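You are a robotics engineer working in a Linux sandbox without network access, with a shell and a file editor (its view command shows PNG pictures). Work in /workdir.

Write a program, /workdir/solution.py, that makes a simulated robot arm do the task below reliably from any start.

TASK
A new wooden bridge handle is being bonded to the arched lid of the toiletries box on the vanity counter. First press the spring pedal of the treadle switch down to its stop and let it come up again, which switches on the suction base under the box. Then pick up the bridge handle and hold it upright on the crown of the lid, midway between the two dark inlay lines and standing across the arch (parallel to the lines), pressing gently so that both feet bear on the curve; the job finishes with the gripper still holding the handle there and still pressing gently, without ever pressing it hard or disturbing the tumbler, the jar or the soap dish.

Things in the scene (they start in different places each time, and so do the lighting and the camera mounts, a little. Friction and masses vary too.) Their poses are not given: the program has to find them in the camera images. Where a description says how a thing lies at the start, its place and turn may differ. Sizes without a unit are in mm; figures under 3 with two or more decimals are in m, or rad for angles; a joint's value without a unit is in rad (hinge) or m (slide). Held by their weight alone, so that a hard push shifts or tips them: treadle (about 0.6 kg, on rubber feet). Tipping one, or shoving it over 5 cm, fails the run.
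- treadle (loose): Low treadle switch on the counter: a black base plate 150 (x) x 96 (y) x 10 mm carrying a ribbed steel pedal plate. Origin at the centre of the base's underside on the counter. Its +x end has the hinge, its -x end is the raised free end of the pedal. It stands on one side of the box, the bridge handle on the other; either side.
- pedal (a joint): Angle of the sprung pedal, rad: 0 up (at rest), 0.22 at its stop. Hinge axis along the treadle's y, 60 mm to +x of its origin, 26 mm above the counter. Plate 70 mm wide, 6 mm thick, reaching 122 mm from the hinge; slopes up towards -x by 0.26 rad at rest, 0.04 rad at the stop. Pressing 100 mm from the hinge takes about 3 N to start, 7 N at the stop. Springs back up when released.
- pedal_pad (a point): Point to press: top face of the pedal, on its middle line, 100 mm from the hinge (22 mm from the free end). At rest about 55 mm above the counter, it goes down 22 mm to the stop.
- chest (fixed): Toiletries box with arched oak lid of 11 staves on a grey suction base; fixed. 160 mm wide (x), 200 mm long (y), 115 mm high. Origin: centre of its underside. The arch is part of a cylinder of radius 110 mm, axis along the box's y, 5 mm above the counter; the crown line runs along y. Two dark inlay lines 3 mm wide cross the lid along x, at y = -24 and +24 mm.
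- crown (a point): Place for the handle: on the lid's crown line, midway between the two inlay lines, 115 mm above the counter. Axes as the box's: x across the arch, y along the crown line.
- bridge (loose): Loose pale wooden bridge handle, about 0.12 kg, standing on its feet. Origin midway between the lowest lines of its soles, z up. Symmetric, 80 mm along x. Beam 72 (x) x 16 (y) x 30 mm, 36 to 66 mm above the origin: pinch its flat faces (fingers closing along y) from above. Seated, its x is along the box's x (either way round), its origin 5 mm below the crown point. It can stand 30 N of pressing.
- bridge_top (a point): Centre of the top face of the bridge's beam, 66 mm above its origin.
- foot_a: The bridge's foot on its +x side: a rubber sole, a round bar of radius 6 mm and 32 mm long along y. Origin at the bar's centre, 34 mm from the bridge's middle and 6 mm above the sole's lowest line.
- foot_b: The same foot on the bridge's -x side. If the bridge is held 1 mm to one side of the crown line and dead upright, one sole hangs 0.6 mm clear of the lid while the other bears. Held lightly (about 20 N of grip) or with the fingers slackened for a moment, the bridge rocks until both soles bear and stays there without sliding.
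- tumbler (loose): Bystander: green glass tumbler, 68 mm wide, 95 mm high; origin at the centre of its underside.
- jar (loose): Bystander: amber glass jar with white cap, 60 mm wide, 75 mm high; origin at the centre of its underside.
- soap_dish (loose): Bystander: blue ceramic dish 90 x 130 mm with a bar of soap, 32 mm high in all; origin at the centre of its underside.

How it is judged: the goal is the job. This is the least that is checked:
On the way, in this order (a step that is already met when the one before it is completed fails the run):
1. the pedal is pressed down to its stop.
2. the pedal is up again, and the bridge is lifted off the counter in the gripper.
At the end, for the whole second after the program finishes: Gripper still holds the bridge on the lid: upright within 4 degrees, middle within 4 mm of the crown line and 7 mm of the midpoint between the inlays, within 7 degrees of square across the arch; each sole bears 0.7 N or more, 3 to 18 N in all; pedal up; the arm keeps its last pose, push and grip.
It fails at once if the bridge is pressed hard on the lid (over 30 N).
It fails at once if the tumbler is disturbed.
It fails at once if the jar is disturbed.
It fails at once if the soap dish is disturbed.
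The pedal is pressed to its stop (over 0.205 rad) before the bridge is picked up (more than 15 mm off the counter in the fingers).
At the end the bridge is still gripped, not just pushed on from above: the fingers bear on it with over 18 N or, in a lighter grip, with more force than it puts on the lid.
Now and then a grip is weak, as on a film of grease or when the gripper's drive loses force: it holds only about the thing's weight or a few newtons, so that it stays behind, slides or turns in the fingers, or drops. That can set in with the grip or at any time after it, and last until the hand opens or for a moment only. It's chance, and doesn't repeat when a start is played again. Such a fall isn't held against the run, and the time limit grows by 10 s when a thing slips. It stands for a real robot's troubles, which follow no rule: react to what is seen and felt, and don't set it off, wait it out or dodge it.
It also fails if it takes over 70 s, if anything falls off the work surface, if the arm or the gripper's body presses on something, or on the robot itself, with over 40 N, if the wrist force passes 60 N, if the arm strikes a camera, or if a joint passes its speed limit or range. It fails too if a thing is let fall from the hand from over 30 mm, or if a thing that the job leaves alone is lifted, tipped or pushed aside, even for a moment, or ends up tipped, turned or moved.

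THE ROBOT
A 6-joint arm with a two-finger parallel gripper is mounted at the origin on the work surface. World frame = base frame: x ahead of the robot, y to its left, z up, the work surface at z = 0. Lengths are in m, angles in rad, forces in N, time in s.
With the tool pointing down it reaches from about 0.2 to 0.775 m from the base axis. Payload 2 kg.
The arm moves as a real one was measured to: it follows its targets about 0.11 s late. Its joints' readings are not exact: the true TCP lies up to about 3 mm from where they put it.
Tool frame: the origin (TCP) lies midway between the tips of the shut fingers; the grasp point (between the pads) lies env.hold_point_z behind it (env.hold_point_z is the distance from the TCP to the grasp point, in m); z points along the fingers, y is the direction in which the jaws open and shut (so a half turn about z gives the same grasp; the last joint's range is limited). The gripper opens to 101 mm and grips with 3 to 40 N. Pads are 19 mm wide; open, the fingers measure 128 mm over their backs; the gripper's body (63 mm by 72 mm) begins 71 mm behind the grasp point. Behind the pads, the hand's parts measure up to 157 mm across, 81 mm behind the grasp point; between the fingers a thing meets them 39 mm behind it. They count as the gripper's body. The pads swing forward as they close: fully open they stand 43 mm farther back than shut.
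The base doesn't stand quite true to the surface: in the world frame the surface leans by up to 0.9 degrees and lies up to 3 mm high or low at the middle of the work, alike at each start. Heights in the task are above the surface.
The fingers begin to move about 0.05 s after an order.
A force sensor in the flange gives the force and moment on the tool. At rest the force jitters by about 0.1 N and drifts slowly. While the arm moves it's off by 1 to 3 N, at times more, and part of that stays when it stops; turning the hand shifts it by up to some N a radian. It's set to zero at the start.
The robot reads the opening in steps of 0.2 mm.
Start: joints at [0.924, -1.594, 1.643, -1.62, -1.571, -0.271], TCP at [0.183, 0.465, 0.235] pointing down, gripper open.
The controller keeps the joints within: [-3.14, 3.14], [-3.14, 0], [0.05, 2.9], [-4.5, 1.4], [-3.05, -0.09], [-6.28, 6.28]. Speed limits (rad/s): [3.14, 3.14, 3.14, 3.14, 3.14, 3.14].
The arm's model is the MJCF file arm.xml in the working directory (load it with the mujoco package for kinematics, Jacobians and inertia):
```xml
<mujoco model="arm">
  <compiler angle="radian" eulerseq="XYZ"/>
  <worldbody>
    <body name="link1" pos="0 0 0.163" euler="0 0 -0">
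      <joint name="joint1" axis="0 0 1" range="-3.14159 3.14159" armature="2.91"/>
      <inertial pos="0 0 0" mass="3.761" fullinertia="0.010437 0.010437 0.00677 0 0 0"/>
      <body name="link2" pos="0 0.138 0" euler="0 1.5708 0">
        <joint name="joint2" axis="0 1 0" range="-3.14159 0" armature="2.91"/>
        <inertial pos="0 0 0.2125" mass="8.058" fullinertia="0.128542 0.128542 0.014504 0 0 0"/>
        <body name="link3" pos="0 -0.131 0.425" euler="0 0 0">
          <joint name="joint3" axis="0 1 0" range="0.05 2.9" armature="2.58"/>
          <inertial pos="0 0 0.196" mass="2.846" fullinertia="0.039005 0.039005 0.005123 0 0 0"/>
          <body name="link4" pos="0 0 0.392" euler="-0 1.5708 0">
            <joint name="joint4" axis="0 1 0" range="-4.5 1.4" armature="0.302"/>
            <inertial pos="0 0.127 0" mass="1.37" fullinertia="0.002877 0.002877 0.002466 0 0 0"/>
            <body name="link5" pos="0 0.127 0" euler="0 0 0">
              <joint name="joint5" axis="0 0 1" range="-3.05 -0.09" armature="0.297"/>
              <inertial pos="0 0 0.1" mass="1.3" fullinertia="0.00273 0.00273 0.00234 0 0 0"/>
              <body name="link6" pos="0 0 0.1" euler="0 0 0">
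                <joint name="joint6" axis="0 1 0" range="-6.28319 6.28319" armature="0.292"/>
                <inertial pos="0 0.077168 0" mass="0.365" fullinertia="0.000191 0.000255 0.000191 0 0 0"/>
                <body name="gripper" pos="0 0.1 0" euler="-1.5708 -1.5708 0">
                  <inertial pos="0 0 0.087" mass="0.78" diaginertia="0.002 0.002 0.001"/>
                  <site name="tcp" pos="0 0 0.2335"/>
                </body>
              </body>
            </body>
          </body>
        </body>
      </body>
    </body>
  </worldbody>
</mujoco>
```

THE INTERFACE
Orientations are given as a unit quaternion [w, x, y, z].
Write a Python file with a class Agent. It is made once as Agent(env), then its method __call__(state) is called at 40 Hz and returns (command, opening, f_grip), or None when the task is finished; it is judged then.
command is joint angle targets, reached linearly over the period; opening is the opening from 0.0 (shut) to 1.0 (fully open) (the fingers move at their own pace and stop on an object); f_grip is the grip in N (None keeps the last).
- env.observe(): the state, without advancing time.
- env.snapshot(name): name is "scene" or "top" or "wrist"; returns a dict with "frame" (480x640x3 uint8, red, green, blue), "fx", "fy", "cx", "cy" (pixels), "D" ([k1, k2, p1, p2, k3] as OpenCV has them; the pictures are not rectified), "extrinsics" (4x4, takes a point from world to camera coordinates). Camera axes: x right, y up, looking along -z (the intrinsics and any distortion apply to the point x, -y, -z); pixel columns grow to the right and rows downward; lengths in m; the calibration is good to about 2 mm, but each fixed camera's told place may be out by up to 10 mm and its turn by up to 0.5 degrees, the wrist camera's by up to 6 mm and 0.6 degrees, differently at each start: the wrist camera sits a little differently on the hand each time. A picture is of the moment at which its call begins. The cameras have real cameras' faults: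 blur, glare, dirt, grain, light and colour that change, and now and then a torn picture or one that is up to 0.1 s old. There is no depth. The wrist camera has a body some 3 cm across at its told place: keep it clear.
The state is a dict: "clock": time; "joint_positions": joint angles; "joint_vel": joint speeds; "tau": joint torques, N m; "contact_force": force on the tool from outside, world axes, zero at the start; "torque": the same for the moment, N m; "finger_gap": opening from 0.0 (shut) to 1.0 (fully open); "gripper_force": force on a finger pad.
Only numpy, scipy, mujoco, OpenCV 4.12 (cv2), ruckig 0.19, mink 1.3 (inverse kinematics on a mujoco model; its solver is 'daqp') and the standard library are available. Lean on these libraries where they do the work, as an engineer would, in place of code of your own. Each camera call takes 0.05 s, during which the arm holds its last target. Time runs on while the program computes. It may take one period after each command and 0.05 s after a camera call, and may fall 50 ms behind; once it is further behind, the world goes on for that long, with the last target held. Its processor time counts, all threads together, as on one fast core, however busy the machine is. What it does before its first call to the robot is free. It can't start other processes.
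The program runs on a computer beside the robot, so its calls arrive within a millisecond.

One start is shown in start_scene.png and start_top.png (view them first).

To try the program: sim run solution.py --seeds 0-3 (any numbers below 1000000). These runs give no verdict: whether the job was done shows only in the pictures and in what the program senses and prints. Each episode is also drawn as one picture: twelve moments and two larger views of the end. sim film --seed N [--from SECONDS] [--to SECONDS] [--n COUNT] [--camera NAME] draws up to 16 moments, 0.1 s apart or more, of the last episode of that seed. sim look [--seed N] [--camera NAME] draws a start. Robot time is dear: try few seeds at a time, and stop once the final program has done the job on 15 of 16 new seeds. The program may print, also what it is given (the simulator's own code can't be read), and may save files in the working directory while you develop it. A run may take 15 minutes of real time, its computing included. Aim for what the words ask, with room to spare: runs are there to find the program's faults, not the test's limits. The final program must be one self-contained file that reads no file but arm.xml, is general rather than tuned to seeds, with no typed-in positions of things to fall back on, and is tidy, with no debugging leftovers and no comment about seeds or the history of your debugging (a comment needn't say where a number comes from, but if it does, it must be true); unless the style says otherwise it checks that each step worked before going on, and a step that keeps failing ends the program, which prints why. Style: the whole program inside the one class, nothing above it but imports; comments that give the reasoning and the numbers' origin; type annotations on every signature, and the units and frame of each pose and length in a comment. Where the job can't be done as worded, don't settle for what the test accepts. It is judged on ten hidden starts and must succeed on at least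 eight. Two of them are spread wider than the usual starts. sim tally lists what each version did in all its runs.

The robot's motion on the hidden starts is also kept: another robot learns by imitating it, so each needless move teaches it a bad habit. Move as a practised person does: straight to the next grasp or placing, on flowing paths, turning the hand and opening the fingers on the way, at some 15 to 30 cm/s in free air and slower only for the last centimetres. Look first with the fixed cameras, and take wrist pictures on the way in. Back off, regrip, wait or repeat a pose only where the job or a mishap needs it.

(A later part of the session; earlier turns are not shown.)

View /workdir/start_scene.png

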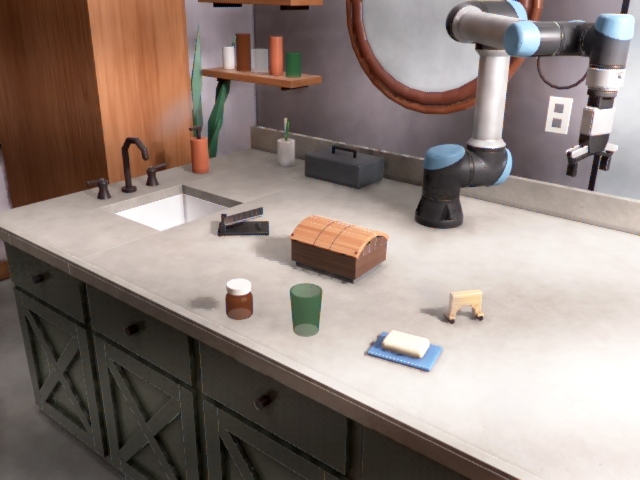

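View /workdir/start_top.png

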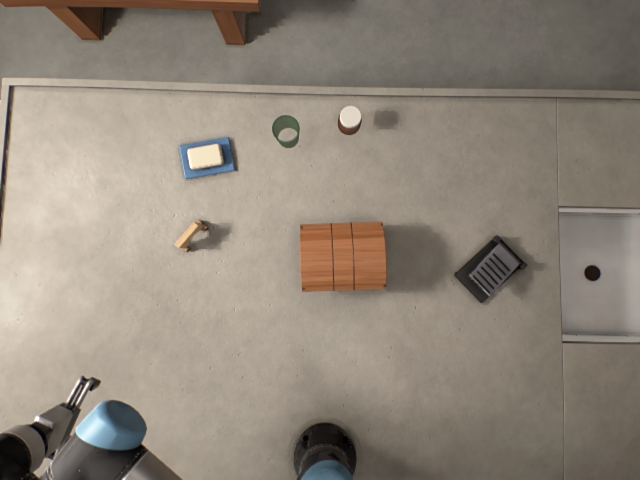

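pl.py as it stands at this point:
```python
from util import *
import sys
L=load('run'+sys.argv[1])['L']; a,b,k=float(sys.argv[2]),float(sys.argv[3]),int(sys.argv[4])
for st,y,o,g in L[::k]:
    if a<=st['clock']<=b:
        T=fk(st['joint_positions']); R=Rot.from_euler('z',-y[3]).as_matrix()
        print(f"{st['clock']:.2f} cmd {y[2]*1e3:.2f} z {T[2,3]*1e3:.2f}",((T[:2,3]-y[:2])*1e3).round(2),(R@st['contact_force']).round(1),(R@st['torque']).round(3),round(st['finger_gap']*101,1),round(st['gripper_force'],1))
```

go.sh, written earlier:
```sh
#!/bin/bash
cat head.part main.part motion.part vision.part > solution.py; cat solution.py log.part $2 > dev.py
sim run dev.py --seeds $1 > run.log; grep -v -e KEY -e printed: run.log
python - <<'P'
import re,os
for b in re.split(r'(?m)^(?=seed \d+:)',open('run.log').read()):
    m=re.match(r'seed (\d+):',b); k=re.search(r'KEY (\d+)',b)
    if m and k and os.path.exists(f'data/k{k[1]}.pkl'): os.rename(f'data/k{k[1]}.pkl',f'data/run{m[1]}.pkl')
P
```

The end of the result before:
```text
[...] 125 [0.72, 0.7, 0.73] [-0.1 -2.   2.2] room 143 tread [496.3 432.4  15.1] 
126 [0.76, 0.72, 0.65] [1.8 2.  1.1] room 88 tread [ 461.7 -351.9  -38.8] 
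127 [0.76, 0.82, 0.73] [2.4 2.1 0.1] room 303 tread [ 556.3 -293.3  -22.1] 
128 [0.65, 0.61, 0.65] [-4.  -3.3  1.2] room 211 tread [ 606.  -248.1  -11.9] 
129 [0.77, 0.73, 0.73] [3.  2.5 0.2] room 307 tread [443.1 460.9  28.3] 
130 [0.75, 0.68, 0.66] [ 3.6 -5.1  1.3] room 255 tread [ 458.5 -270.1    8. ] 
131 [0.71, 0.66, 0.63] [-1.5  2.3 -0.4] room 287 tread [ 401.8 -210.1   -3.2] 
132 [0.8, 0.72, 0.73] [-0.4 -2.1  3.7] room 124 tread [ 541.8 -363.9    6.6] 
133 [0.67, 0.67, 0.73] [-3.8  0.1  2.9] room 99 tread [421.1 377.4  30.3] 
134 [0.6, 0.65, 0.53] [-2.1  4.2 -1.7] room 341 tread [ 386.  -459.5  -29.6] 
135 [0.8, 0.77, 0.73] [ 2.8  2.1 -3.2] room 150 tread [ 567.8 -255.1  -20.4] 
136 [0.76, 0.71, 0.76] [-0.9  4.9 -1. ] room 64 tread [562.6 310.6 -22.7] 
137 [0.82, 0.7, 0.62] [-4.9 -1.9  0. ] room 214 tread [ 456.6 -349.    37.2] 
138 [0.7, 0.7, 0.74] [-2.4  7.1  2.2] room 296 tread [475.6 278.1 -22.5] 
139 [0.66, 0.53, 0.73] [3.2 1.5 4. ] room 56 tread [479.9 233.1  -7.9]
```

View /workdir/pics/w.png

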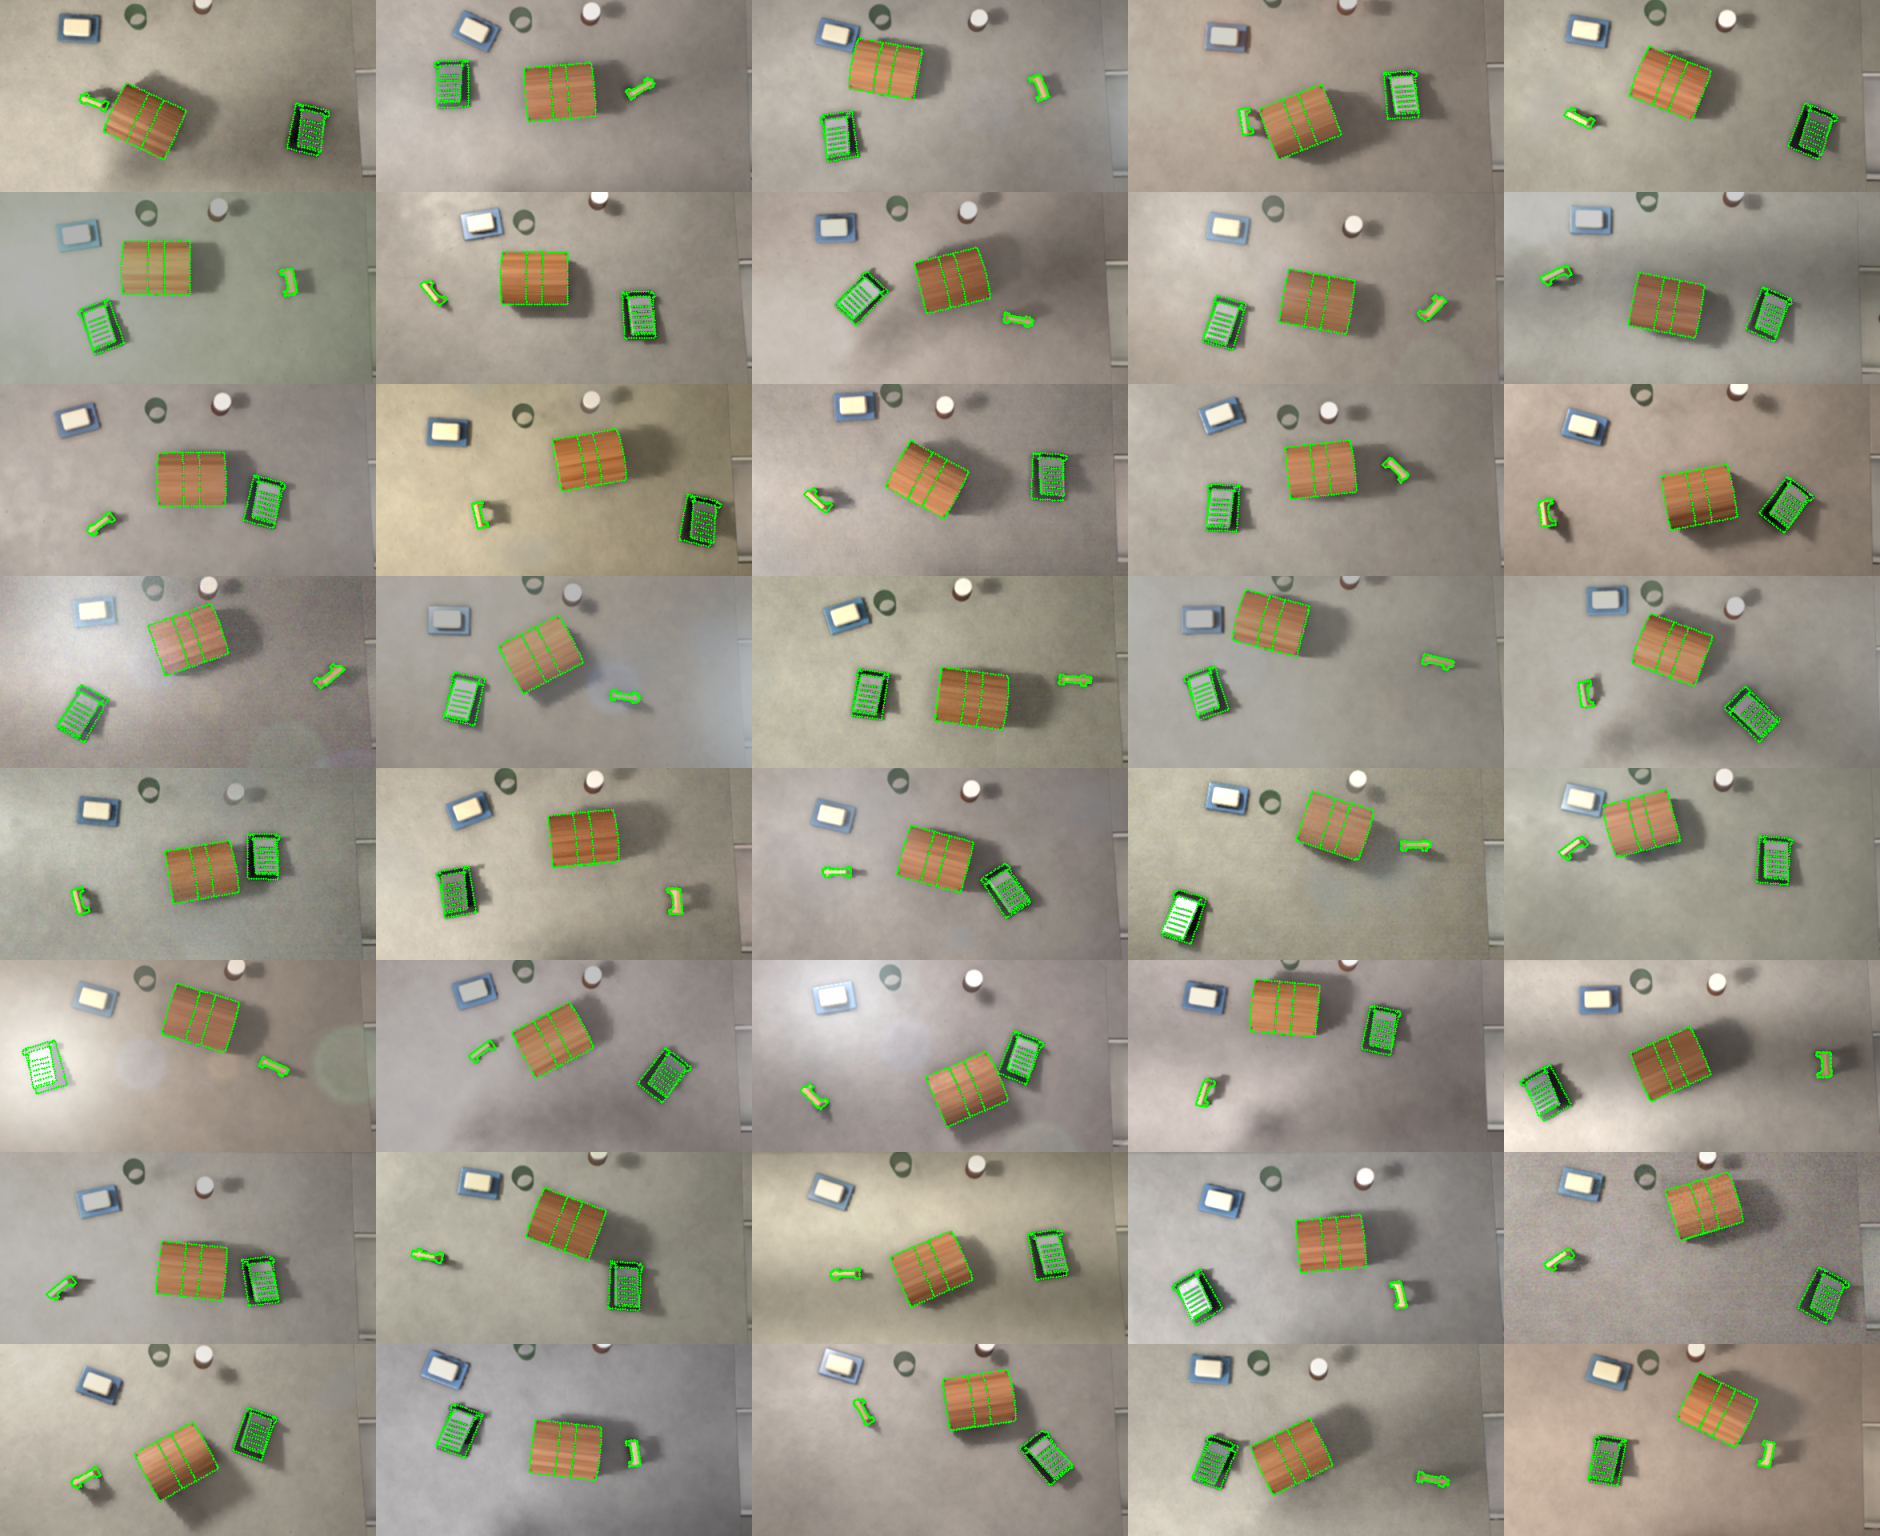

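```bash
cd /workdir; python pl.py 10 12.3 17 6; for s in 100 103 120 134; do ./go.sh $s | grep -v -e drawn -e "1 run"; done; ./go.sh 25 drop.part | grep -v -e det -e drawn
```

```bash
cd /workdir; cat head.part main.part motion.part; awk 'length>120' solution.py; wc -l solution.py
```

```text
12.39 cmd 142.06 z 142.70 [-0.09  0.04] [-3.1  2.6 -1.3] [-0.059 -0.029 -0.158] 15.4 26.0
12.54 cmd 141.28 z 141.88 [-0.01  0.01] [-2.5  2.6  2.6] [-0.097 -0.252 -0.146] 15.4 26.6
12.69 cmd 141.25 z 141.63 [ 0.18 -0.07] [-1.3  2.2  6. ] [-0.088 -0.747 -0.129] 15.8 9.0
12.84 cmd 141.29 z 141.65 [ 0.25 -0.09] [-2.4  2.3  5.3] [-0.091 -0.416 -0.132] 15.8 8.9
12.99 cmd 141.28 z 141.65 [ 0.25 -0.1 ] [-2.9  2.4  5.1] [-0.079 -0.185 -0.139] 15.8 8.8
13.14 cmd 141.18 z 141.75 [ 0.31 -0.13] [-2.6  2.2  6.5] [-0.075 -0.317 -0.137] 15.4 28.9
13.29 cmd 141.10 z 141.73 [ 0.37 -0.16] [-2.2  2.2  7.7] [-0.086 -0.361 -0.138] 15.4 29.0
13.44 cmd 141.06 z 141.71 [ 0.41 -0.17] [-2.7  2.2  8.2] [-0.08  -0.299 -0.135] 15.4 29.1
13.59 cmd 141.03 z 141.70 [ 0.43 -0.18] [-2.9  2.3  8.3] [-0.086 -0.213 -0.127] 15.4 29.1
13.74 cmd 141.02 z 141.70 [ 0.45 -0.2 ] [-3.   2.4  8.3] [-0.077 -0.158 -0.13 ] 15.4 29.1
13.89 cmd 141.02 z 141.70 [ 0.44 -0.2 ] [-3.2  2.   8.5] [-0.082 -0.136 -0.127] 15.4 29.1
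14.09 cmd 140.88 z 141.48 [ 0.27 -0.07] [-3.6  2.   1.7] [-0.2    0.157 -0.135] 15.7 16.7
14.24 cmd 140.42 z 140.88 [0.   0.03] [-3.4  2.1  0.9] [-0.192 -0.01  -0.132] 15.8 9.5
14.39 cmd 139.95 z 140.42 [-0.02  0.03] [-2.6  1.9  1. ] [-0.154 -0.047 -0.122] 15.8 9.5
14.54 cmd 139.48 z 139.96 [-0.01  0.01] [-2.8  2.4  1.1] [-0.123 -0.054 -0.133] 15.8 9.5
14.69 cmd 139.00 z 139.50 [0.03 0.  ] [-2.7  1.9  0.8] [-0.095 -0.063 -0.114] 15.8 9.5
14.84 cmd 138.52 z 139.02 [ 0.05 -0.01] [-2.8  1.8  0.6] [-0.076 -0.087 -0.113] 15.8 9.5
14.99 cmd 138.04 z 138.53 [ 0.09 -0.02] [-2.8  2.   0.7] [-0.07  -0.079 -0.125] 15.8 9.5
15.14 cmd 137.56 z 138.05 [0.13 0.  ] [-3.2  2.4  0.7] [-0.092 -0.119 -0.136] 15.8 9.5
15.29 cmd 137.08 z 137.57 [ 0.14 -0.03] [-2.5  1.7  0.6] [-0.11  -0.084 -0.122] 15.8 9.5
15.44 cmd 136.61 z 137.08 [ 0.14 -0.03] [-2.6  1.9  0.8] [-0.1   -0.082 -0.139] 15.8 9.5
15.59 cmd 136.13 z 136.62 [ 0.14 -0.05] [-2.8  2.5  0.9] [-0.1   -0.06  -0.131] 15.8 9.5
15.74 cmd 135.66 z 136.12 [ 0.13 -0.04] [-3.   2.5  1. ] [-0.074 -0.052 -0.136] 15.8 9.5
15.89 cmd 135.18 z 135.67 [ 0.13 -0.04] [-3.   2.7  0.5] [-0.075 -0.048 -0.145] 15.8 9.5
16.04 cmd 134.72 z 135.19 [ 0.12 -0.05] [-3.1  2.8  1.1] [-0.079 -0.032 -0.136] 15.8 9.5
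16.19 cmd 134.26 z 134.72 [ 0.07 -0.03] [-2.9  2.8  0.8] [-0.074 -0.018 -0.138] 15.8 9.5
16.34 cmd 133.79 z 134.26 [ 0.06 -0.02] [-3.1  2.4  0.5] [-0.054  0.005 -0.143] 15.8 9.5
seed 100: ran (17.82 s, 0.54 s of it while the program computed)
  peaks (forces smoothed over 0.04 s; joint_speed as a share of its limit): {'wrist_N': 16.02, 'joint_speed': 0.55}
    BEAR 16.5 True F [-0.5 -0.2  9.8] M [ 0.05 -0.11  0.05] cop 28.8 moved [-0.5 -0.1 -0.2] pos [  0.2  -0.1 107.8] grip 29.1
    SEEN 0.3 -0.3 y 0.2 yaw 180.0 0.64
    Done: the bridge is held on the crown, pressing gently.
    det 0.59 | det 0.55 | det 0.65 | 0.6 finge q0.99 [1.3 1.6 2.8] z237.8 s0.91 | 4.6 tread q0.74 [0.1 0.1 1.8] z1.8 s0.72 | 9.7 bridg q0.70 [-0.8 -1.6 -7. ] z-7.0 s0.78 | 13.1 chest q0.90 [ 0.6 -1.2 -3.7] z-3.7 s0.67 | slide 0.7 | 13.8 chest q0.92 [-0.1 -1.5 -0. ] z-3.8 s0.74 | 16.5 chest q0.95 [ 1.2 -0.9 -0.1] z-3.8 s0.74
seed 103: ran (16.03 s, 0.48 s of it while the program computed)
  peaks (forces smoothed over 0.04 s; joint_speed as a share of its limit): {'wrist_N': 19.01, 'joint_speed': 0.31}
    BEAR 14.7 True F [-0.8  0.3  9.7] M [0.09 0.09 0.  ] cop 20.0 moved [-0.4  0.1 -0.4] pos [  0.1  -0.1 109.7] grip 28.9
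    SEEN 0.3 -0.1 y -0.3 yaw -0.1 0.45
    Done: the bridge is held on the crown, pressing gently.
    det 0.78 | det 0.44 | det 0.72 | 0.6 finge q0.98 [1.2 1.5 1.7] z236.7 s0.92 | 4.3 tread q0.66 [-1.3  2.2  3.2] z3.2 s0.68 | 9.1 bridg q0.84 [-0.6  1.4 -4.1] z-4.1 s0.58 | 11.7 chest q0.82 [-2.5  0.5 -2.6] z-2.6 s0.64 | slide 0.0 | 12.4 chest q0.97 [-0.4 -0.3 -0. ] z-2.7 s0.76 | 14.7 chest q0.94 [-0.3 -0.1 -0.1] z-2.8 s0.75
seed 120: ran (16.74 s, 0.39 s of it while the program computed)
  peaks (forces smoothed over 0.04 s; joint_speed as a share of its limit): {'wrist_N': 17.58, 'joint_speed': 0.26}
    BEAR 15.4 True F [0.3 0.2 9.7] M [0.1  0.08 0.  ] cop -18.2 moved [-0.6  0.3 -0.1] pos [  0.    0.  113.8] grip 29.7
    SEEN 0.2 -1.1 y -0.0 yaw 0.0 0.34
    Done: the bridge is held on the crown, pressing gently.
    det 0.74 | det 0.66 | det 0.67 | 0.5 finge q0.99 [-0.3 -0.6 -0. ] z234.9 s0.92 | 4.2 tread q0.69 [-1.3  0.2  2.9] z2.9 s0.69 | 9.3 bridg q0.74 [-0.9  1.7 -2.1] z-2.1 s0.62 | 12.9 chest q0.93 [-0.2 -0.1 -3.8] z-3.8 s0.77 | slide 1.6 | 13.5 chest q0.90 [-0.2 -0.2  0.3] z-3.5 s0.76 | 15.4 chest q0.87 [-0.4  1.2  0. ] z-3.5 s0.77
seed 134: ran (18.97 s, 0.4 s of it while the program computed)
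  peaks (forces smoothed over 0.04 s; joint_speed as a share of its limit): {'wrist_N': 17.9, 'joint_speed': 0.39}
    BEAR 17.6 True F [ 0.3 -0.1  9.8] M [-0.11 -0.06 -0.01] cop -6.7 moved [-0.5  0.2 -0.6] pos [  0.1   0.1 108.2] grip 28.8
    SEEN 0.4 0.5 y 0.1 yaw 180.0 0.29
    Done: the bridge is held on the crown, pressing gently.
    det 0.60 | det 0.65 | det 0.53 | 0.5 finge q0.98 [-0.8 -0.4 -1.7] z233.3 s0.91 | 4.6 tread q0.65 [-1.7  1.1  4.6] z4.6 s0.61 | 10.4 bridg q0.81 [ 1.7 -1.7 -6.8] z-6.8 s0.62 | 14.4 chest q0.87 [ 1.5 -0.9 -2.3] z-2.3 s0.59 | slide 0.0 | 15.0 chest q0.98 [ 0.5  0.1 -0.1] z-2.4 s0.75 | 17.6 chest q0.94 [ 1.3 -1.1 -0.2] z-2.6 s0.75
seed 25: ran (49.81 s, 1.71 s of it while the program computed)
  peaks (forces smoothed over 0.04 s; joint_speed as a share of its limit): {'wrist_N': 19.62, 'joint_speed': 0.82}
    The bridge is not held as it should be: looking for it to grasp it anew.
    DROP 0.6 13.4
    The bridge is not held as it should be: looking for it to grasp it anew.
    The bridge has fallen over: standing it up.
    BEAR 48.4 True F [-0.6  0.1  9.7] M [-0.07 -0.09 -0.02] cop 30.7 moved [-0.5  0.3 -0.5] pos [  0.    0.  108.7] grip 28.9
    SEEN 0.0 -0.1 y -0.1 yaw -180.0 0.39
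    Done: the bridge is held on the crown, pressing gently.
1 run
```

```text
import itertools
from collections import deque
from operator import itemgetter
from types import SimpleNamespace
from typing import Any, Generator, Optional, Sequence

import cv2
import mujoco
import numpy as np
from numpy.lib.stride_tricks import sliding_window_view
from ruckig import InputParameter, Ruckig, Trajectory
from scipy.spatial import ConvexHull, KDTree
from scipy.spatial.transform import Rotation


class Agent:
    """Presses the treadle's pedal, then holds the bridge handle gently on the crown of the box's lid.

    Things are found by fitting their outlines to pictures: roughly with the fixed cameras, then
    finely with the wrist camera on the way in. The pedal's stop and the lid are found by feel.

    Units are m, rad, N and s unless a comment says mm. A pose is a 4x4 matrix, in the world frame
    unless a comment says otherwise. A station is a pose of the TCP as [x, y, z, yaw, pitch] in the
    world frame; at zero pitch the tool points down. The steps of the job are generators that yield
    once a period, and raise RuntimeError when they have failed for good.
    """

    PERIOD = 0.025  # s: 40 Hz
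    LAG = 0.11  # s by which the arm follows its targets
    TRIES = 4  # goes at a step before giving up
    TURNS = (-0.24, -0.12, 0.0, 0.12, 0.24)  # rad: the fixed cameras may misjudge the small bridge's turn so far
    FULL_GAP = 0.101  # m between the open pads
    APPROACH_GAP = 0.038  # m: 11 mm spare each side of the beam, yet slim enough to work beside the box
    CLEAR = 0.142  # m, world z: passes 27 mm over the box, the tallest thing in the work area
    GRASP_HEIGHT = 0.036  # m, TCP above the bridge's origin: the 30 mm pads then cover the beam (36 to 66 mm)
    LOOK_HEIGHT = 0.082  # m, likewise: the opened tips stay 20 mm over the beam until it is seen closely
    SEAT_HEIGHT = 0.110  # m, the seated bridge's origin in the box's frame: 5 mm below the crown
    GRIP = 30.0  # N: the pads then measure 26 N, well over the 18 N that count as gripping
    SLACK_GRIP = 6.0  # N: the beam then turns in the pads at about 0.1 N m, or 3 N on one sole
    PRESS = 10.0  # N on the lid: the middle of the 3 to 18 N wanted
    STOP_FORCE = 12.0  # N: the pedal's 7 N, the moving sensor's 3 N of error, and 2 N to spare

    def __init__(self, env: Any) -> None:
        cv2.setNumThreads(1)  # all threads' time counts, so more of them gain nothing
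        self.env = env
        self.model = mujoco.MjModel.from_xml_path("arm.xml")
        self.data = mujoco.MjData(self.model)
        self.chest_shape, self.bridge_shape = self._chest_shape(), self._bridge_shape()
        self.treadle_shape, self.pressed_shape = self._treadle_shape(0.0), self._treadle_shape(0.22)
        self.fingertip_shape = self._fingertip_shape()
        # Fallen over, the bridge rests on its feet, which stand out, and on the top of its beam.
        self.fallen_shapes = [self._bridge_shape(np.radians(99), True), self._bridge_shape(np.radians(95))]
        self.chest, self.bridge, self.treadle = np.eye(4), np.eye(4), np.eye(4)  # m, world frame, once seen
        self.held = np.eye(4)  # m: the gripped bridge's pose in the tool frame
        self.mount = np.eye(4)  # m, tool frame: takes the wrist camera's told pose to its true one
        self.scenery: list[np.ndarray] = []  # for each fixed camera, a mask of the things that stay put
        self.state = env.observe()
        self.joints = np.array(self.state["joint_positions"])  # rad: the last command
        self.goal = np.r_[self._tool()[:3, 3], self._yaw(self._tool()), 0.0]  # station after all strokes
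        self.aside = self.goal.copy()  # the starting station, where the arm hides nothing from the cameras
        self.previous = self.goal.copy()  # the station commanded one period before the latest
        self.strokes: list[SimpleNamespace] = []
        self.time = 0.0  # s of commanded motion; it stands still during pictures, so targets never jump
        self.sinking = 0.0  # m/s, downward, while feeling for a contact
        self.opening = self.FULL_GAP  # m
        self.grip = self.GRIP  # N
        self.wrenches: deque = deque(maxlen=40)
        self.job = self._job()

    def __call__(self, state: dict) -> Optional[tuple[np.ndarray, float, float]]:
        self.state = state
        self.wrenches.append(np.r_[state["contact_force"], state["torque"]])
        latest = self._target()
        try:
            next(self.job)
        except StopIteration:
            return None
        except RuntimeError as reason:
            print(f"Stopped: {reason}.")
            return None
        self.previous = latest
        self.time += self.PERIOD
        self.strokes = [stroke for stroke in self.strokes if stroke.end > self.time]
        return self._solve(self._target()), self.opening / self.FULL_GAP, self.grip

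    def _job(self) -> Generator:
        """The whole job."""
        self._survey()
        self._calibrate_wrist()
        yield from self._press_pedal()
        for _ in range(self.TRIES):
            if (yield from self._grasp()) and (yield from self._carry()) and (yield from self._seat()):
                print("Done: the bridge is held on the crown, pressing gently.")
                return
            print("The bridge is not held as it should be: looking for it to grasp it anew.")
            yield from self._recover()
        raise RuntimeError("the bridge keeps getting away from the fingers")

    # ------------------------------------------------------------------ looking

    def _fixed_views(self) -> list:
        """Pictures from the top and the scene camera."""
        return [self._view(self.env.snapshot(name)) for name in ("top", "scene")]

    def _hide_chest(self, views: list) -> None:
        """Mask the box where each view shows it, so that its wood is not taken for the bridge."""
        for view in views:
            pose = self._search(view, self.chest_shape, self.chest, 0.03)[1]
            view.hidden |= self._cover(view, self._apply(pose, self.chest_shape.corners))

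    def _survey(self) -> None:
        """Find box, bridge and treadle (m, world frame) to some 15 mm with the fixed cameras."""
        for _ in range(self.TRIES):
            views = self._fixed_views()
            box, self.chest = self._detect(views, self.chest_shape, range(-90, 90, 10), 1)
            self._hide_chest(views)
            bridge, self.bridge = self._detect(views, self.bridge_shape, range(-90, 90, 15), 3)
            treadle, self.treadle = self._detect(views, self.treadle_shape, range(-180, 180, 12), 3)
            either_side = (self.bridge[1, 3] - self.chest[1, 3]) * (self.treadle[1, 3] - self.chest[1, 3]) < 0
            # True matches score about 0.5 to 0.8. The wrist camera confirms each before it is touched.
            if min(box, bridge, treadle) > 0.35 and either_side:
                # What shows now away from the bridge, such as the pale soap, is never the fallen bridge.
                around = self._apply(self.bridge, self._block((-65, 65), (-45, 45), (0, 80)))
                self.scenery = [self._clutter(view) & ~self._cover(view, around) for view in views]
                return
        raise RuntimeError(f"the fixed cameras do not show box, bridge and treadle "
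                           f"(scores {box:.2f}, {bridge:.2f}, {treadle:.2f})")

    def _calibrate_wrist(self) -> None:
        """Learn how the wrist camera sits on the hand from where it sees the open fingertips."""
        for _ in range(self.TRIES):
            view = self._wrist_view()
            view.hidden[:] = 0
            rough = self._search(view, self.fingertip_shape, view.tool, 0.012)[1]
            quality, seen = self._fit(view, self.fingertip_shape, rough, (0.006, 0.006, 0.006, 0.003, 0.003, 0.006))
            if quality > 0.6:
                self.mount = np.linalg.inv(seen) @ view.tool
                return
        raise RuntimeError("the wrist camera does not show the fingertips")

    def _close_look(self, shape: SimpleNamespace, guess: np.ndarray, reach: float,
                    turns: Sequence[float] = (0.0,)) -> tuple[Optional[np.ndarray], SimpleNamespace]:
        """Measure with the wrist camera a thing up to `reach` m and `turns` rad from `guess`.

        Returns its pose (m, world frame), or None if it is not there, and the picture.
        """
        on_lid = guess[2, 3] > self.SEAT_HEIGHT / 2  # where the bridge's outline is fainter
        for _ in range(self.TRIES):  # only a torn or glaring picture is taken again
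            view = self._wrist_view()
            if on_lid:
                self._ignore_oak(view)
            score, pose = max((self._search(view, shape, guess @ self._pose((0, 0, 0), turn), reach)
                               for turn in turns), key=itemgetter(0))
            quality, pose = self._fit(view, shape, pose, (0.01, 0.01, 0.008, 0.005, 0.005, 0.2))
            if on_lid:  # the outline's middle, 45 mm up, tells how far round the arch it stands and leans
                local = np.linalg.inv(self.chest) @ pose
                x, y, _ = self._apply(local, (0, 0, 0.045))
                quality, pose = self._fit(view, shape, self._seated_pose(x * 105 / 150, y, self._yaw(local)),
                                          (0.003, 0.003, 0.001, 0.02, 0.01, 0.1), (4, 3))
            if score > (0.35 if on_lid else 0.45) and quality > 0.5:
                return pose, view
        return None, view

    def _look_at_lid(self, reach: float) -> SimpleNamespace:
        """Measure the box, up to `reach` m from where it was thought to be; returns the picture."""
        pose, view = self._close_look(self.chest_shape, self.chest, reach)
        if pose is None:
            raise RuntimeError("the wrist camera does not show the lid")
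        self.chest = pose
        self._ignore_oak(view)
        return view

    def _slide_seen(self, view: SimpleNamespace) -> float:
        """How far (m, along the tool) the hanging bridge has slid down between the pads."""
        guesses = [view.tool @ self._pose((0, 0, slide)) @ self.held for slide in np.arange(0, 0.028, 0.003)]
        fits = [self._fit(view, self.bridge_shape, guess, (5e-4, 0.001, 0.004, 0.002, 0.002, 0.01), (3, 3))[1]
                for guess in guesses]
        best = fits[np.argmax([self._search(view, self.bridge_shape, pose, 0.0)[0] for pose in fits])]
        return max(0.0, (np.linalg.inv(view.tool) @ best)[2, 3] - self.held[2, 3])

    def _seated_pose(self, x: float, y: float, yaw: float) -> np.ndarray:
        """The pose (m, world frame) of the bridge with both soles on the lid, at x, y (m, box frame).

        Off the crown it leans with the arch, whose axis lies 105 mm below its origin.
        """
        about_axis = self._pose((0, y, self.SEAT_HEIGHT - 0.105), pitch=x / 0.105)
        return self.chest @ about_axis @ self._pose((0, 0, 0.105), yaw)

    def _check_pedal_up(self) -> None:
        """Stop if the fixed cameras clearly show the pedal down rather than up."""
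        for _ in range(self.TRIES):
            views = self._fixed_views()
            up, down = (sum(self._search(view, shape, self.treadle, 0.03)[0] for view in views) / 2
                        for shape in (self.treadle_shape, self.pressed_shape))
            if down < max(up + 0.05, 0.5):
                return
        raise RuntimeError("the pedal has not come up again")

    # ------------------------------------------------------------------ the steps of the job

    def _grasp_yaw(self) -> float:
        """Of the two headings (rad, world frame) that pinch the bridge, the one with less turning in all."""
        first = self._nearest(self._yaw(self.bridge), self.goal[3])
        options = np.array([first, first - np.copysign(np.pi, first - self.goal[3])])
        # The base's own swing turns the hand too; of equal turns, prefer the one that goes with it.
        swing = np.arctan2(self.bridge[1, 3], self.bridge[0, 3]) - np.arctan2(self.goal[1], self.goal[0])
        return float(options[np.abs(options - self.goal[3] - swing / 2).argmin()])

    def _press_pedal(self) -> Generator:
        """Push the pedal to its stop with the shut fingertips. The next move lets it up again."""
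        self.opening = 0.0
        # Any heading will do, so the hand makes half its turn towards the bridge's on the way here.
        yaw = (self.goal[3] + self._grasp_yaw()) / 2
        # m, treadle frame. The tips' edge, some 12 mm from the TCP, meets the sloping plate first:
        # at the pad, 100 mm from the hinge. The look is taken from 30 mm above it.
        above = (-0.026, 0, 0.085)
        for _ in range(self.TRIES):
            self._arc(np.r_[self._apply(self.treadle, above), yaw, 0])
            yield from self._settle()
            pose, _ = self._close_look(self.treadle_shape, self.treadle, 0.035, (-0.1, 0, 0.1))
            if pose is None:
                self._survey()
                continue
            self.treadle = pose
            self._stroke(np.r_[self._apply(pose, above)[:2], self.goal[2:]])
            free, stop, self.sinking = self._wrench(4)[2], pose[2, 3] + 0.033, 0.0  # N; m, world z; m/s
            slow_at, force = stop + 0.003, 0.0
            while force < self.STOP_FORCE and self.goal[2] > stop - 0.010:
                step = self._sink(slow_at, 0.06, 0.008)
                rise = self.goal[2] - pose[2, 3] - 0.026  # m above the hinge
                if rise < 0.030:  # keep to the pad's arc about the hinge, so as not to drag the treadle
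                    self.goal[:2] -= pose[:2, 0] * step * rise / 0.100
                yield
                force = self._wrench(1)[2] - free
                if self._wrench(2)[2] - free > 2.5:  # the spring is felt: at most 22 mm to go, whatever was seen
                    slow_at = max(slow_at, min(self._tool()[2, 3] - 0.019, stop + 0.012))
            if force >= self.STOP_FORCE and self._tool()[2, 3] < stop + 0.012:
                self._stroke(self.goal + (0, 0, 0.001, 0, 0))  # takes back what the arm still lags by
                yield from self._settle(self.LAG)
                return
        self._stroke(self.goal + (0, 0, 0.04, 0, 0))
        yield from self._settle()
        raise RuntimeError("the pedal could not be found and pressed to its stop")

    def _close_fingers(self, width: float) -> Generator:
        """Grip; returns whether the fingers came to bear firmly on something `width` m thick."""
        for _ in range(self.TRIES):
            self.opening, steady = 0.0, 0
            for _ in range(40):
                before = self._gap()
                yield
                steady = steady + 1 if abs(self._gap() - before) < 0.0003 and self.state["gripper_force"] > 1 else 0
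                if steady >= 4:
                    break
            if abs(self._gap() - width) > 0.004:
                return False
            if self._firm():
                return True
            print("The grip is weak: closing again.")
< truncated lines 260-457 >
...getter(0))
        if score < 0.35 or np.hypot(*pose[:2, 3]) > 0.775:
            raise RuntimeError("the bridge has dropped where it cannot be seen or picked up")
        return pose, shape

    def _find_on_lid(self) -> Optional[np.ndarray]:
        """The bridge's pose (m, world frame) if the wrist camera shows it standing on the lid."""
        lid, view = self._close_look(self.chest_shape, self.chest, 0.03)
        if lid is None:
            return None
        self.chest = lid
        self._ignore_oak(view)
        # It stays standing only near the crown, and roughly across the arch.
        grid = itertools.product(np.linspace(-0.018, 0.018, 4), np.linspace(-0.08, 0.08, 8), np.linspace(-0.5, 0.5, 11))
        score, pose = max((self._search(view, self.bridge_shape, self._seated_pose(*place), 0.012) for place in grid),
                          key=itemgetter(0))
        return pose if score > 0.38 else None

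    def _distance_to_chest(self, points: np.ndarray) -> float:
        """The least level distance (m) of some points (m, world frame) from the box."""
        outside = np.abs(self._apply(np.linalg.inv(self.chest), points)[:, :2]) - (0.080, 0.100)
        return float(np.linalg.norm(np.maximum(outside, 0), axis=1).min())

    def _room(self, pose: np.ndarray, gap: float) -> float:
        """Level distance (m) from the box of a hand open by `gap` m, over and in line with a pose (world frame)."""
        return self._distance_to_chest(self._apply(pose, np.vstack(self._hand_parts(gap))))

    def _free_place(self, top: SimpleNamespace) -> np.ndarray:
        """The pose (m, world frame) on the counter with the most room for the hand to lean either way along x.

        Whatever shows an edge from above counts as in the way. Its x is square to the line from
        the base, as the wrist leans most freely that way.
        """
        rows, columns = np.nonzero(self._clutter(top))
        clutter = KDTree(self._unproject(top, np.c_[columns, rows], 0.0))
        places = [self._pose((radius * np.cos(bearing), radius * np.sin(bearing), 0), bearing + np.pi / 2)
                  for radius in np.linspace(0.28, 0.5, 12) for bearing in np.linspace(-0.9, 0.9, 19)]
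        strip = self._block(range(-200, 201, 40), [0], [0])  # the leaning hand is low for 200 mm
        return places[np.argmax([clutter.query(self._apply(place, strip))[0].min() for place in places])]

    def _pinch(self, tips: np.ndarray, yaw: float, pitch: float, width: float) -> Generator:
        """Pinch something `width` m thick with the fingertips at `tips` (m, world frame); returns success."""
        self.opening, self.grip = width + 0.014, 40.0  # N: held off its balance, it needs the full grip
        tcp = self._apply(self._pose(tips, yaw, pitch, np.pi), (0, 0, self._pad_setback(width)))
        self._stroke(np.r_[tcp + (0, 0, 0.055), yaw, pitch])
        yield from self._settle(0.15)
        self._stroke(np.r_[tcp, yaw, pitch], 0.06)
        return (yield from self._guarded()) and (yield from self._close_fingers(width))

    def _put_down(self, move: np.ndarray) -> Generator:
        """Move the held bridge by `move` (m, world frame), set it down by feel and let go; returns success."""
        tool, width = move @ self._tool(), self._gap()
        yaw = self.goal[3] + (self._yaw(tool) - self.goal[3] + np.pi) % (2 * np.pi) - np.pi
        self._arc(np.r_[tool[:3, 3] + (0, 0, 0.012), yaw, -np.arcsin(tool[2, 0])], 0.04)
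        if not (yield from self._follow_loaded()):
            return False
        yield from self._feel_down(tool[2, 3] + 0.004, tool[2, 3] - 0.012)
        yield from self._open_fingers(width + 0.014)
        return True

    def _look_at_fallen(self, shape: SimpleNamespace, guess: np.ndarray, yaw: float) -> Generator:
        """Measure the fallen bridge from above, heading `yaw` rad; returns its pose (m, world frame) or None."""
        self._arc(np.r_[guess[:2, 3], self.CLEAR, yaw, 0])
        yield from self._settle(-self.LAG)
        return self._close_look(shape, guess, 0.03, self.TURNS)[0]

    def _move_fallen(self, shape: SimpleNamespace, guess: np.ndarray, place: np.ndarray) -> Generator:
        """Lay the fallen bridge at `place`, either way round; returns its pose (both m, world frame) or None."""
        # Pinches from above as (heading in the shape's frame, rad; thickness, m; height of the tips, m).
        pinches = [(np.pi / 2, 0.030, 0.006), (0.0, 0.072, 0.006)] if shape.on_side else [(0.0, 0.016, 0.045)]
        room = [self._room(guess @ self._pose((0, 0, 0), turn), width + 0.014) for turn, width, _ in pinches]
        if max(room) < 0.003:
            raise RuntimeError("the bridge has fallen too close to the box for the hand to get at it")
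        turn, width, height = pinches[np.argmax(np.minimum(room, 0.015))]
        yaw = self._nearest(self._yaw(guess) + turn, self.goal[3])
        for _ in range(self.TRIES):  # if it slips out, it most likely stays where it lay
            pose = yield from self._look_at_fallen(shape, guess, yaw)
            if pose is None:
                break
            yaw = self._nearest(self._yaw(pose) + turn, yaw)
            laid = self._pose(place[:3, 3], self._nearest(self._yaw(place), self._yaw(pose)))
            if ((yield from self._pinch(self._apply(pose, (0, 0, height)), yaw, 0.0, width))
                    and (yield from self._put_down(laid @ np.linalg.inv(pose)))):
                return laid
            yield from self._open_fingers(width + 0.014)
        return None

    def _stand_up(self, shape: SimpleNamespace, guess: np.ndarray) -> Generator:
        """Right the bridge that lies near `guess` (m, world frame); returns success.

        The hand pinches it leaning one way and sets it down leaning as far the other way.
        """
        # The camera is on the upper side for the pinch, which is the lower of the two poses.
        bearing = np.arctan2(guess[1, 3], guess[0, 3])
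        yaw = bearing + (self._yaw(guess) - bearing) % (2 * np.pi) - np.pi
        pose = yield from self._look_at_fallen(shape, guess, yaw)
        if pose is None:
            return False
        # m, shape's frame: just past the beam's middle, and with the pads' corners 4 mm or more off the counter.
        width, tips = (0.072, (-0.006, 0, 0.0115)) if shape.on_side else (0.016, (-0.008, 0, 0.032))
        self.bridge = pose @ self._pose((0, 0, 0), shape.on_side * np.pi / 2)
        yaw = self._nearest(self._yaw(pose), yaw)
        stands = ((yield from self._pinch(self._apply(pose, tips), yaw, -shape.tip / 2, width))
                  and (yield from self._put_down(self.bridge @ np.linalg.inv(pose @ shape.stance))))
        yield from self._open_fingers(width + 0.014)
        self._stroke(np.r_[self.goal[:2], self.CLEAR, self.goal[3:]])
        yield from self._settle(0.2)
        self.opening = self.APPROACH_GAP
        return stands

    # ------------------------------------------------------------------ moving and feeling

    def _tool(self, joints: Optional[np.ndarray] = None) -> np.ndarray:
        """The tool's pose (m, world frame) at these joint angles (rad), by default the measured ones."""
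        self.data.qpos[:] = self.state["joint_positions"] if joints is None else joints
        mujoco.mj_kinematics(self.model, self.data)
        site, pose = self.data.site("tcp"), np.eye(4)
        pose[:3, :3], pose[:3, 3] = site.xmat.reshape(3, 3), site.xpos
        return pose

    def _solve(self, station: np.ndarray) -> np.ndarray:
        """Joint angles (rad) for a station. It is close to the last one, so two Newton steps do."""
        wanted = self._pose(station[:3], station[3], station[4], np.pi)
        jacobian = np.zeros((6, 6))
        for _ in range(2):
            pose = self._tool(self.joints)
            mujoco.mj_comPos(self.model, self.data)
            mujoco.mj_jacSite(self.model, self.data, jacobian[:3], jacobian[3:], self.model.site("tcp").id)
            turn = Rotation.from_matrix(wanted[:3, :3] @ pose[:3, :3].T).as_rotvec()
            error = np.r_[wanted[:3, 3] - pose[:3, 3], turn]
            step = np.linalg.solve(jacobian.T @ jacobian + 1e-5 * np.eye(6), jacobian.T @ error)
            step /= max(1.0, np.abs(step).max() / (1.3 * self.PERIOD))  # two steps: 2.6 of the 3.14 rad/s
            self.joints = np.clip(self.joints + step, *(self.model.jnt_range + (0.02, -0.02)).T)
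        return self.joints

    @staticmethod
    def _nearest(yaw: float, to: float) -> float:
        """The heading (rad, world frame) a whole number of half turns from `yaw` that is nearest `to`."""
        return to + (yaw - to + np.pi / 2) % np.pi - np.pi / 2

    def _stroke(self, station: np.ndarray, speed: float = 0.28, delay: float = 0.0) -> SimpleNamespace:
        """Add a straight, jerk-limited move from the goal so far to `station`, at up to `speed` m/s.

        It begins in `delay` s. Strokes that overlap in time add up, which rounds the path's corners.
        """
        change = station - self.goal
        # A radian of yaw counts as 0.2 m; one of pitch swings the wrist, 0.33 m behind the TCP.
        length = max(np.linalg.norm(change[:3]), 0.2 * abs(change[3]), 0.33 * abs(change[4]), 1e-6)
        wish, profile = InputParameter(1), Trajectory(1)
        wish.target_position, wish.max_velocity = [length], [speed]
        wish.max_acceleration, wish.max_jerk = [0.8], [5.0]  # m/s^2 and m/s^3: full speed in half a second
        Ruckig(1).calculate(wish, profile)
        stroke = SimpleNamespace(change=change, length=length, profile=profile,
                                 end=self.time + delay + profile.duration)
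        self.strokes.append(stroke)
        self.goal = np.array(station, float)
        return stroke

    @staticmethod
    def _time_to_cover(stroke: SimpleNamespace, distance: float) -> float:
        """The time (s) a stroke takes over its first, and so also over its last, `distance` m."""
        times = np.linspace(0, stroke.profile.duration, 40)
        return float(np.interp(distance, [stroke.profile.at_time(t)[0][0] for t in times], times))

    def _target(self) -> np.ndarray:
        """The station to command now: the goal less what the (symmetric) strokes have still to go."""
        return self.goal - sum(s.change / s.length * s.profile.at_time(min(s.end - self.time, s.profile.duration))[0][0]
                               for s in self.strokes)

    def _settle(self, early: float = 0.0) -> Generator:
        """Let the strokes run until `early` s before their end; if negative, that long beyond it."""
        end = max([s.end for s in self.strokes], default=self.time) - early
        while self.time < end:
            yield

    def _arc(self, station: np.ndarray, hang: float = 0.0) -> None:
        """Start one rounded move up, across and down to `station`, with a load `hang` m below the TCP."""
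        change = np.abs(station - self.goal)
        height = self.CLEAR + hang if np.hypot(*change[:2]) > 0.015 or change[3:].max() > 0.3 else station[2]
        up = self._stroke(np.r_[self.goal[:2], max(self.goal[2], height), self.goal[3:]])
        across = self._stroke(np.r_[station[:2], max(station[2], height), station[3:]])
        down = self._stroke(station)
        # While more than 15 mm below the clear height, stay within 15 mm of the start or of the end.
        corner = self._time_to_cover(across, 0.015)
        across.end += max(0.0, self._time_to_cover(up, up.length - 0.015) - corner)
        down.end = max(across.end - corner + self._time_to_cover(down, down.length - 0.015), across.end, down.end)

    def _sink(self, slow_at: float, speed: float, creep: float) -> float:
        """Lower the goal for one period, at up to `speed` m/s; below world z = `slow_at` m, at `creep` m/s.

        Returns the step (m). Braking at a mild 0.25 m/s^2 lets the lagging arm slow down in time too.
        """
        braking = np.sqrt(creep ** 2 + 2 * 0.25 * max(0.0, self.goal[2] - slow_at))
        self.sinking = min(self.sinking + 0.4 * self.PERIOD, speed, braking)
        self.goal[2] -= self.sinking * self.PERIOD
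        return self.sinking * self.PERIOD

    def _guarded(self, early: float = 0.0, loaded: bool = False) -> Generator:
        """Like _settle, but stop dead on meeting something or, if `loaded`, on losing the bridge.

        Returns whether the move was completed.
        """
        for _ in self._settle(early):
            yield
            # 6 N: twice the moving sensor's error.
            if self._wrench(1)[2] - self._wrench(20)[2] > 6 or (loaded and not self._holding()):
                self.goal, self.strokes = self._target(), []
                self.goal[2] = max(self.goal[2], self._tool()[2, 3] + 0.001)
                return False
        return True

    def _feel_down(self, slow_at: float, lowest: float) -> Generator:
        """Lower the held bridge until it meets something, expected from world z = `slow_at` to `lowest` m.

        Returns the sensor's reading (N, N m, world axes) just before the touch.
        """
        readings, self.sinking = list(self.wrenches)[-6:], 0.0
        free = np.median(readings, axis=0)
        while self._holding() and self.goal[2] > lowest:
            # The contact is some 15 N/mm stiff, so at 6 mm/s the arm's lag adds 10 N after the touch.
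            self._sink(slow_at, 0.010, 0.006)
            yield
            readings.append(self._wrench(1))
            free = np.median(readings[-20:-5], axis=0)
            # A firm grip lands with a jump in force; a sliding one only with a small, lasting step.
            lasting = len(readings) > 20 and self._wrench(5)[2] - free[2] > 1.4
            if lasting or self._wrench(1)[2] - free[2] > 3.0:
                break
        return free

    def _brake(self) -> Generator:
        """Give up the strokes under way and come smoothly to rest in 0.3 s."""
        step = self._target() - self.previous
        self.goal, self.strokes = self._target(), []
        for share in np.linspace(1, 0, 12):
            self.goal += share * step
            yield

    def _wrench(self, count: int) -> np.ndarray:
        """Force (N) and moment (N m) on the tool in world axes, as the mean of the last `count` readings."""
        return np.mean(list(self.wrenches)[-count:], axis=0)

    def _gap(self) -> float:
        """The distance between the pads (m)."""
        return self.state["finger_gap"] * self.FULL_GAP

    def _wrist_view(self) -> SimpleNamespace:
        """A wrist picture with the mount corrected, the hand masked and the tool's pose (m, world frame)."""
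        self.state = self.env.observe()
        view, tool = self._view(self.env.snapshot("wrist")), self._tool()
        view.pose, view.tool, view.stride = tool @ self.mount @ np.linalg.inv(tool) @ view.pose, tool, 2
        for part in self._hand_parts(self._gap()):
            view.hidden |= self._cover(view, self._apply(tool, part))
        return view

1047 solution.py
```

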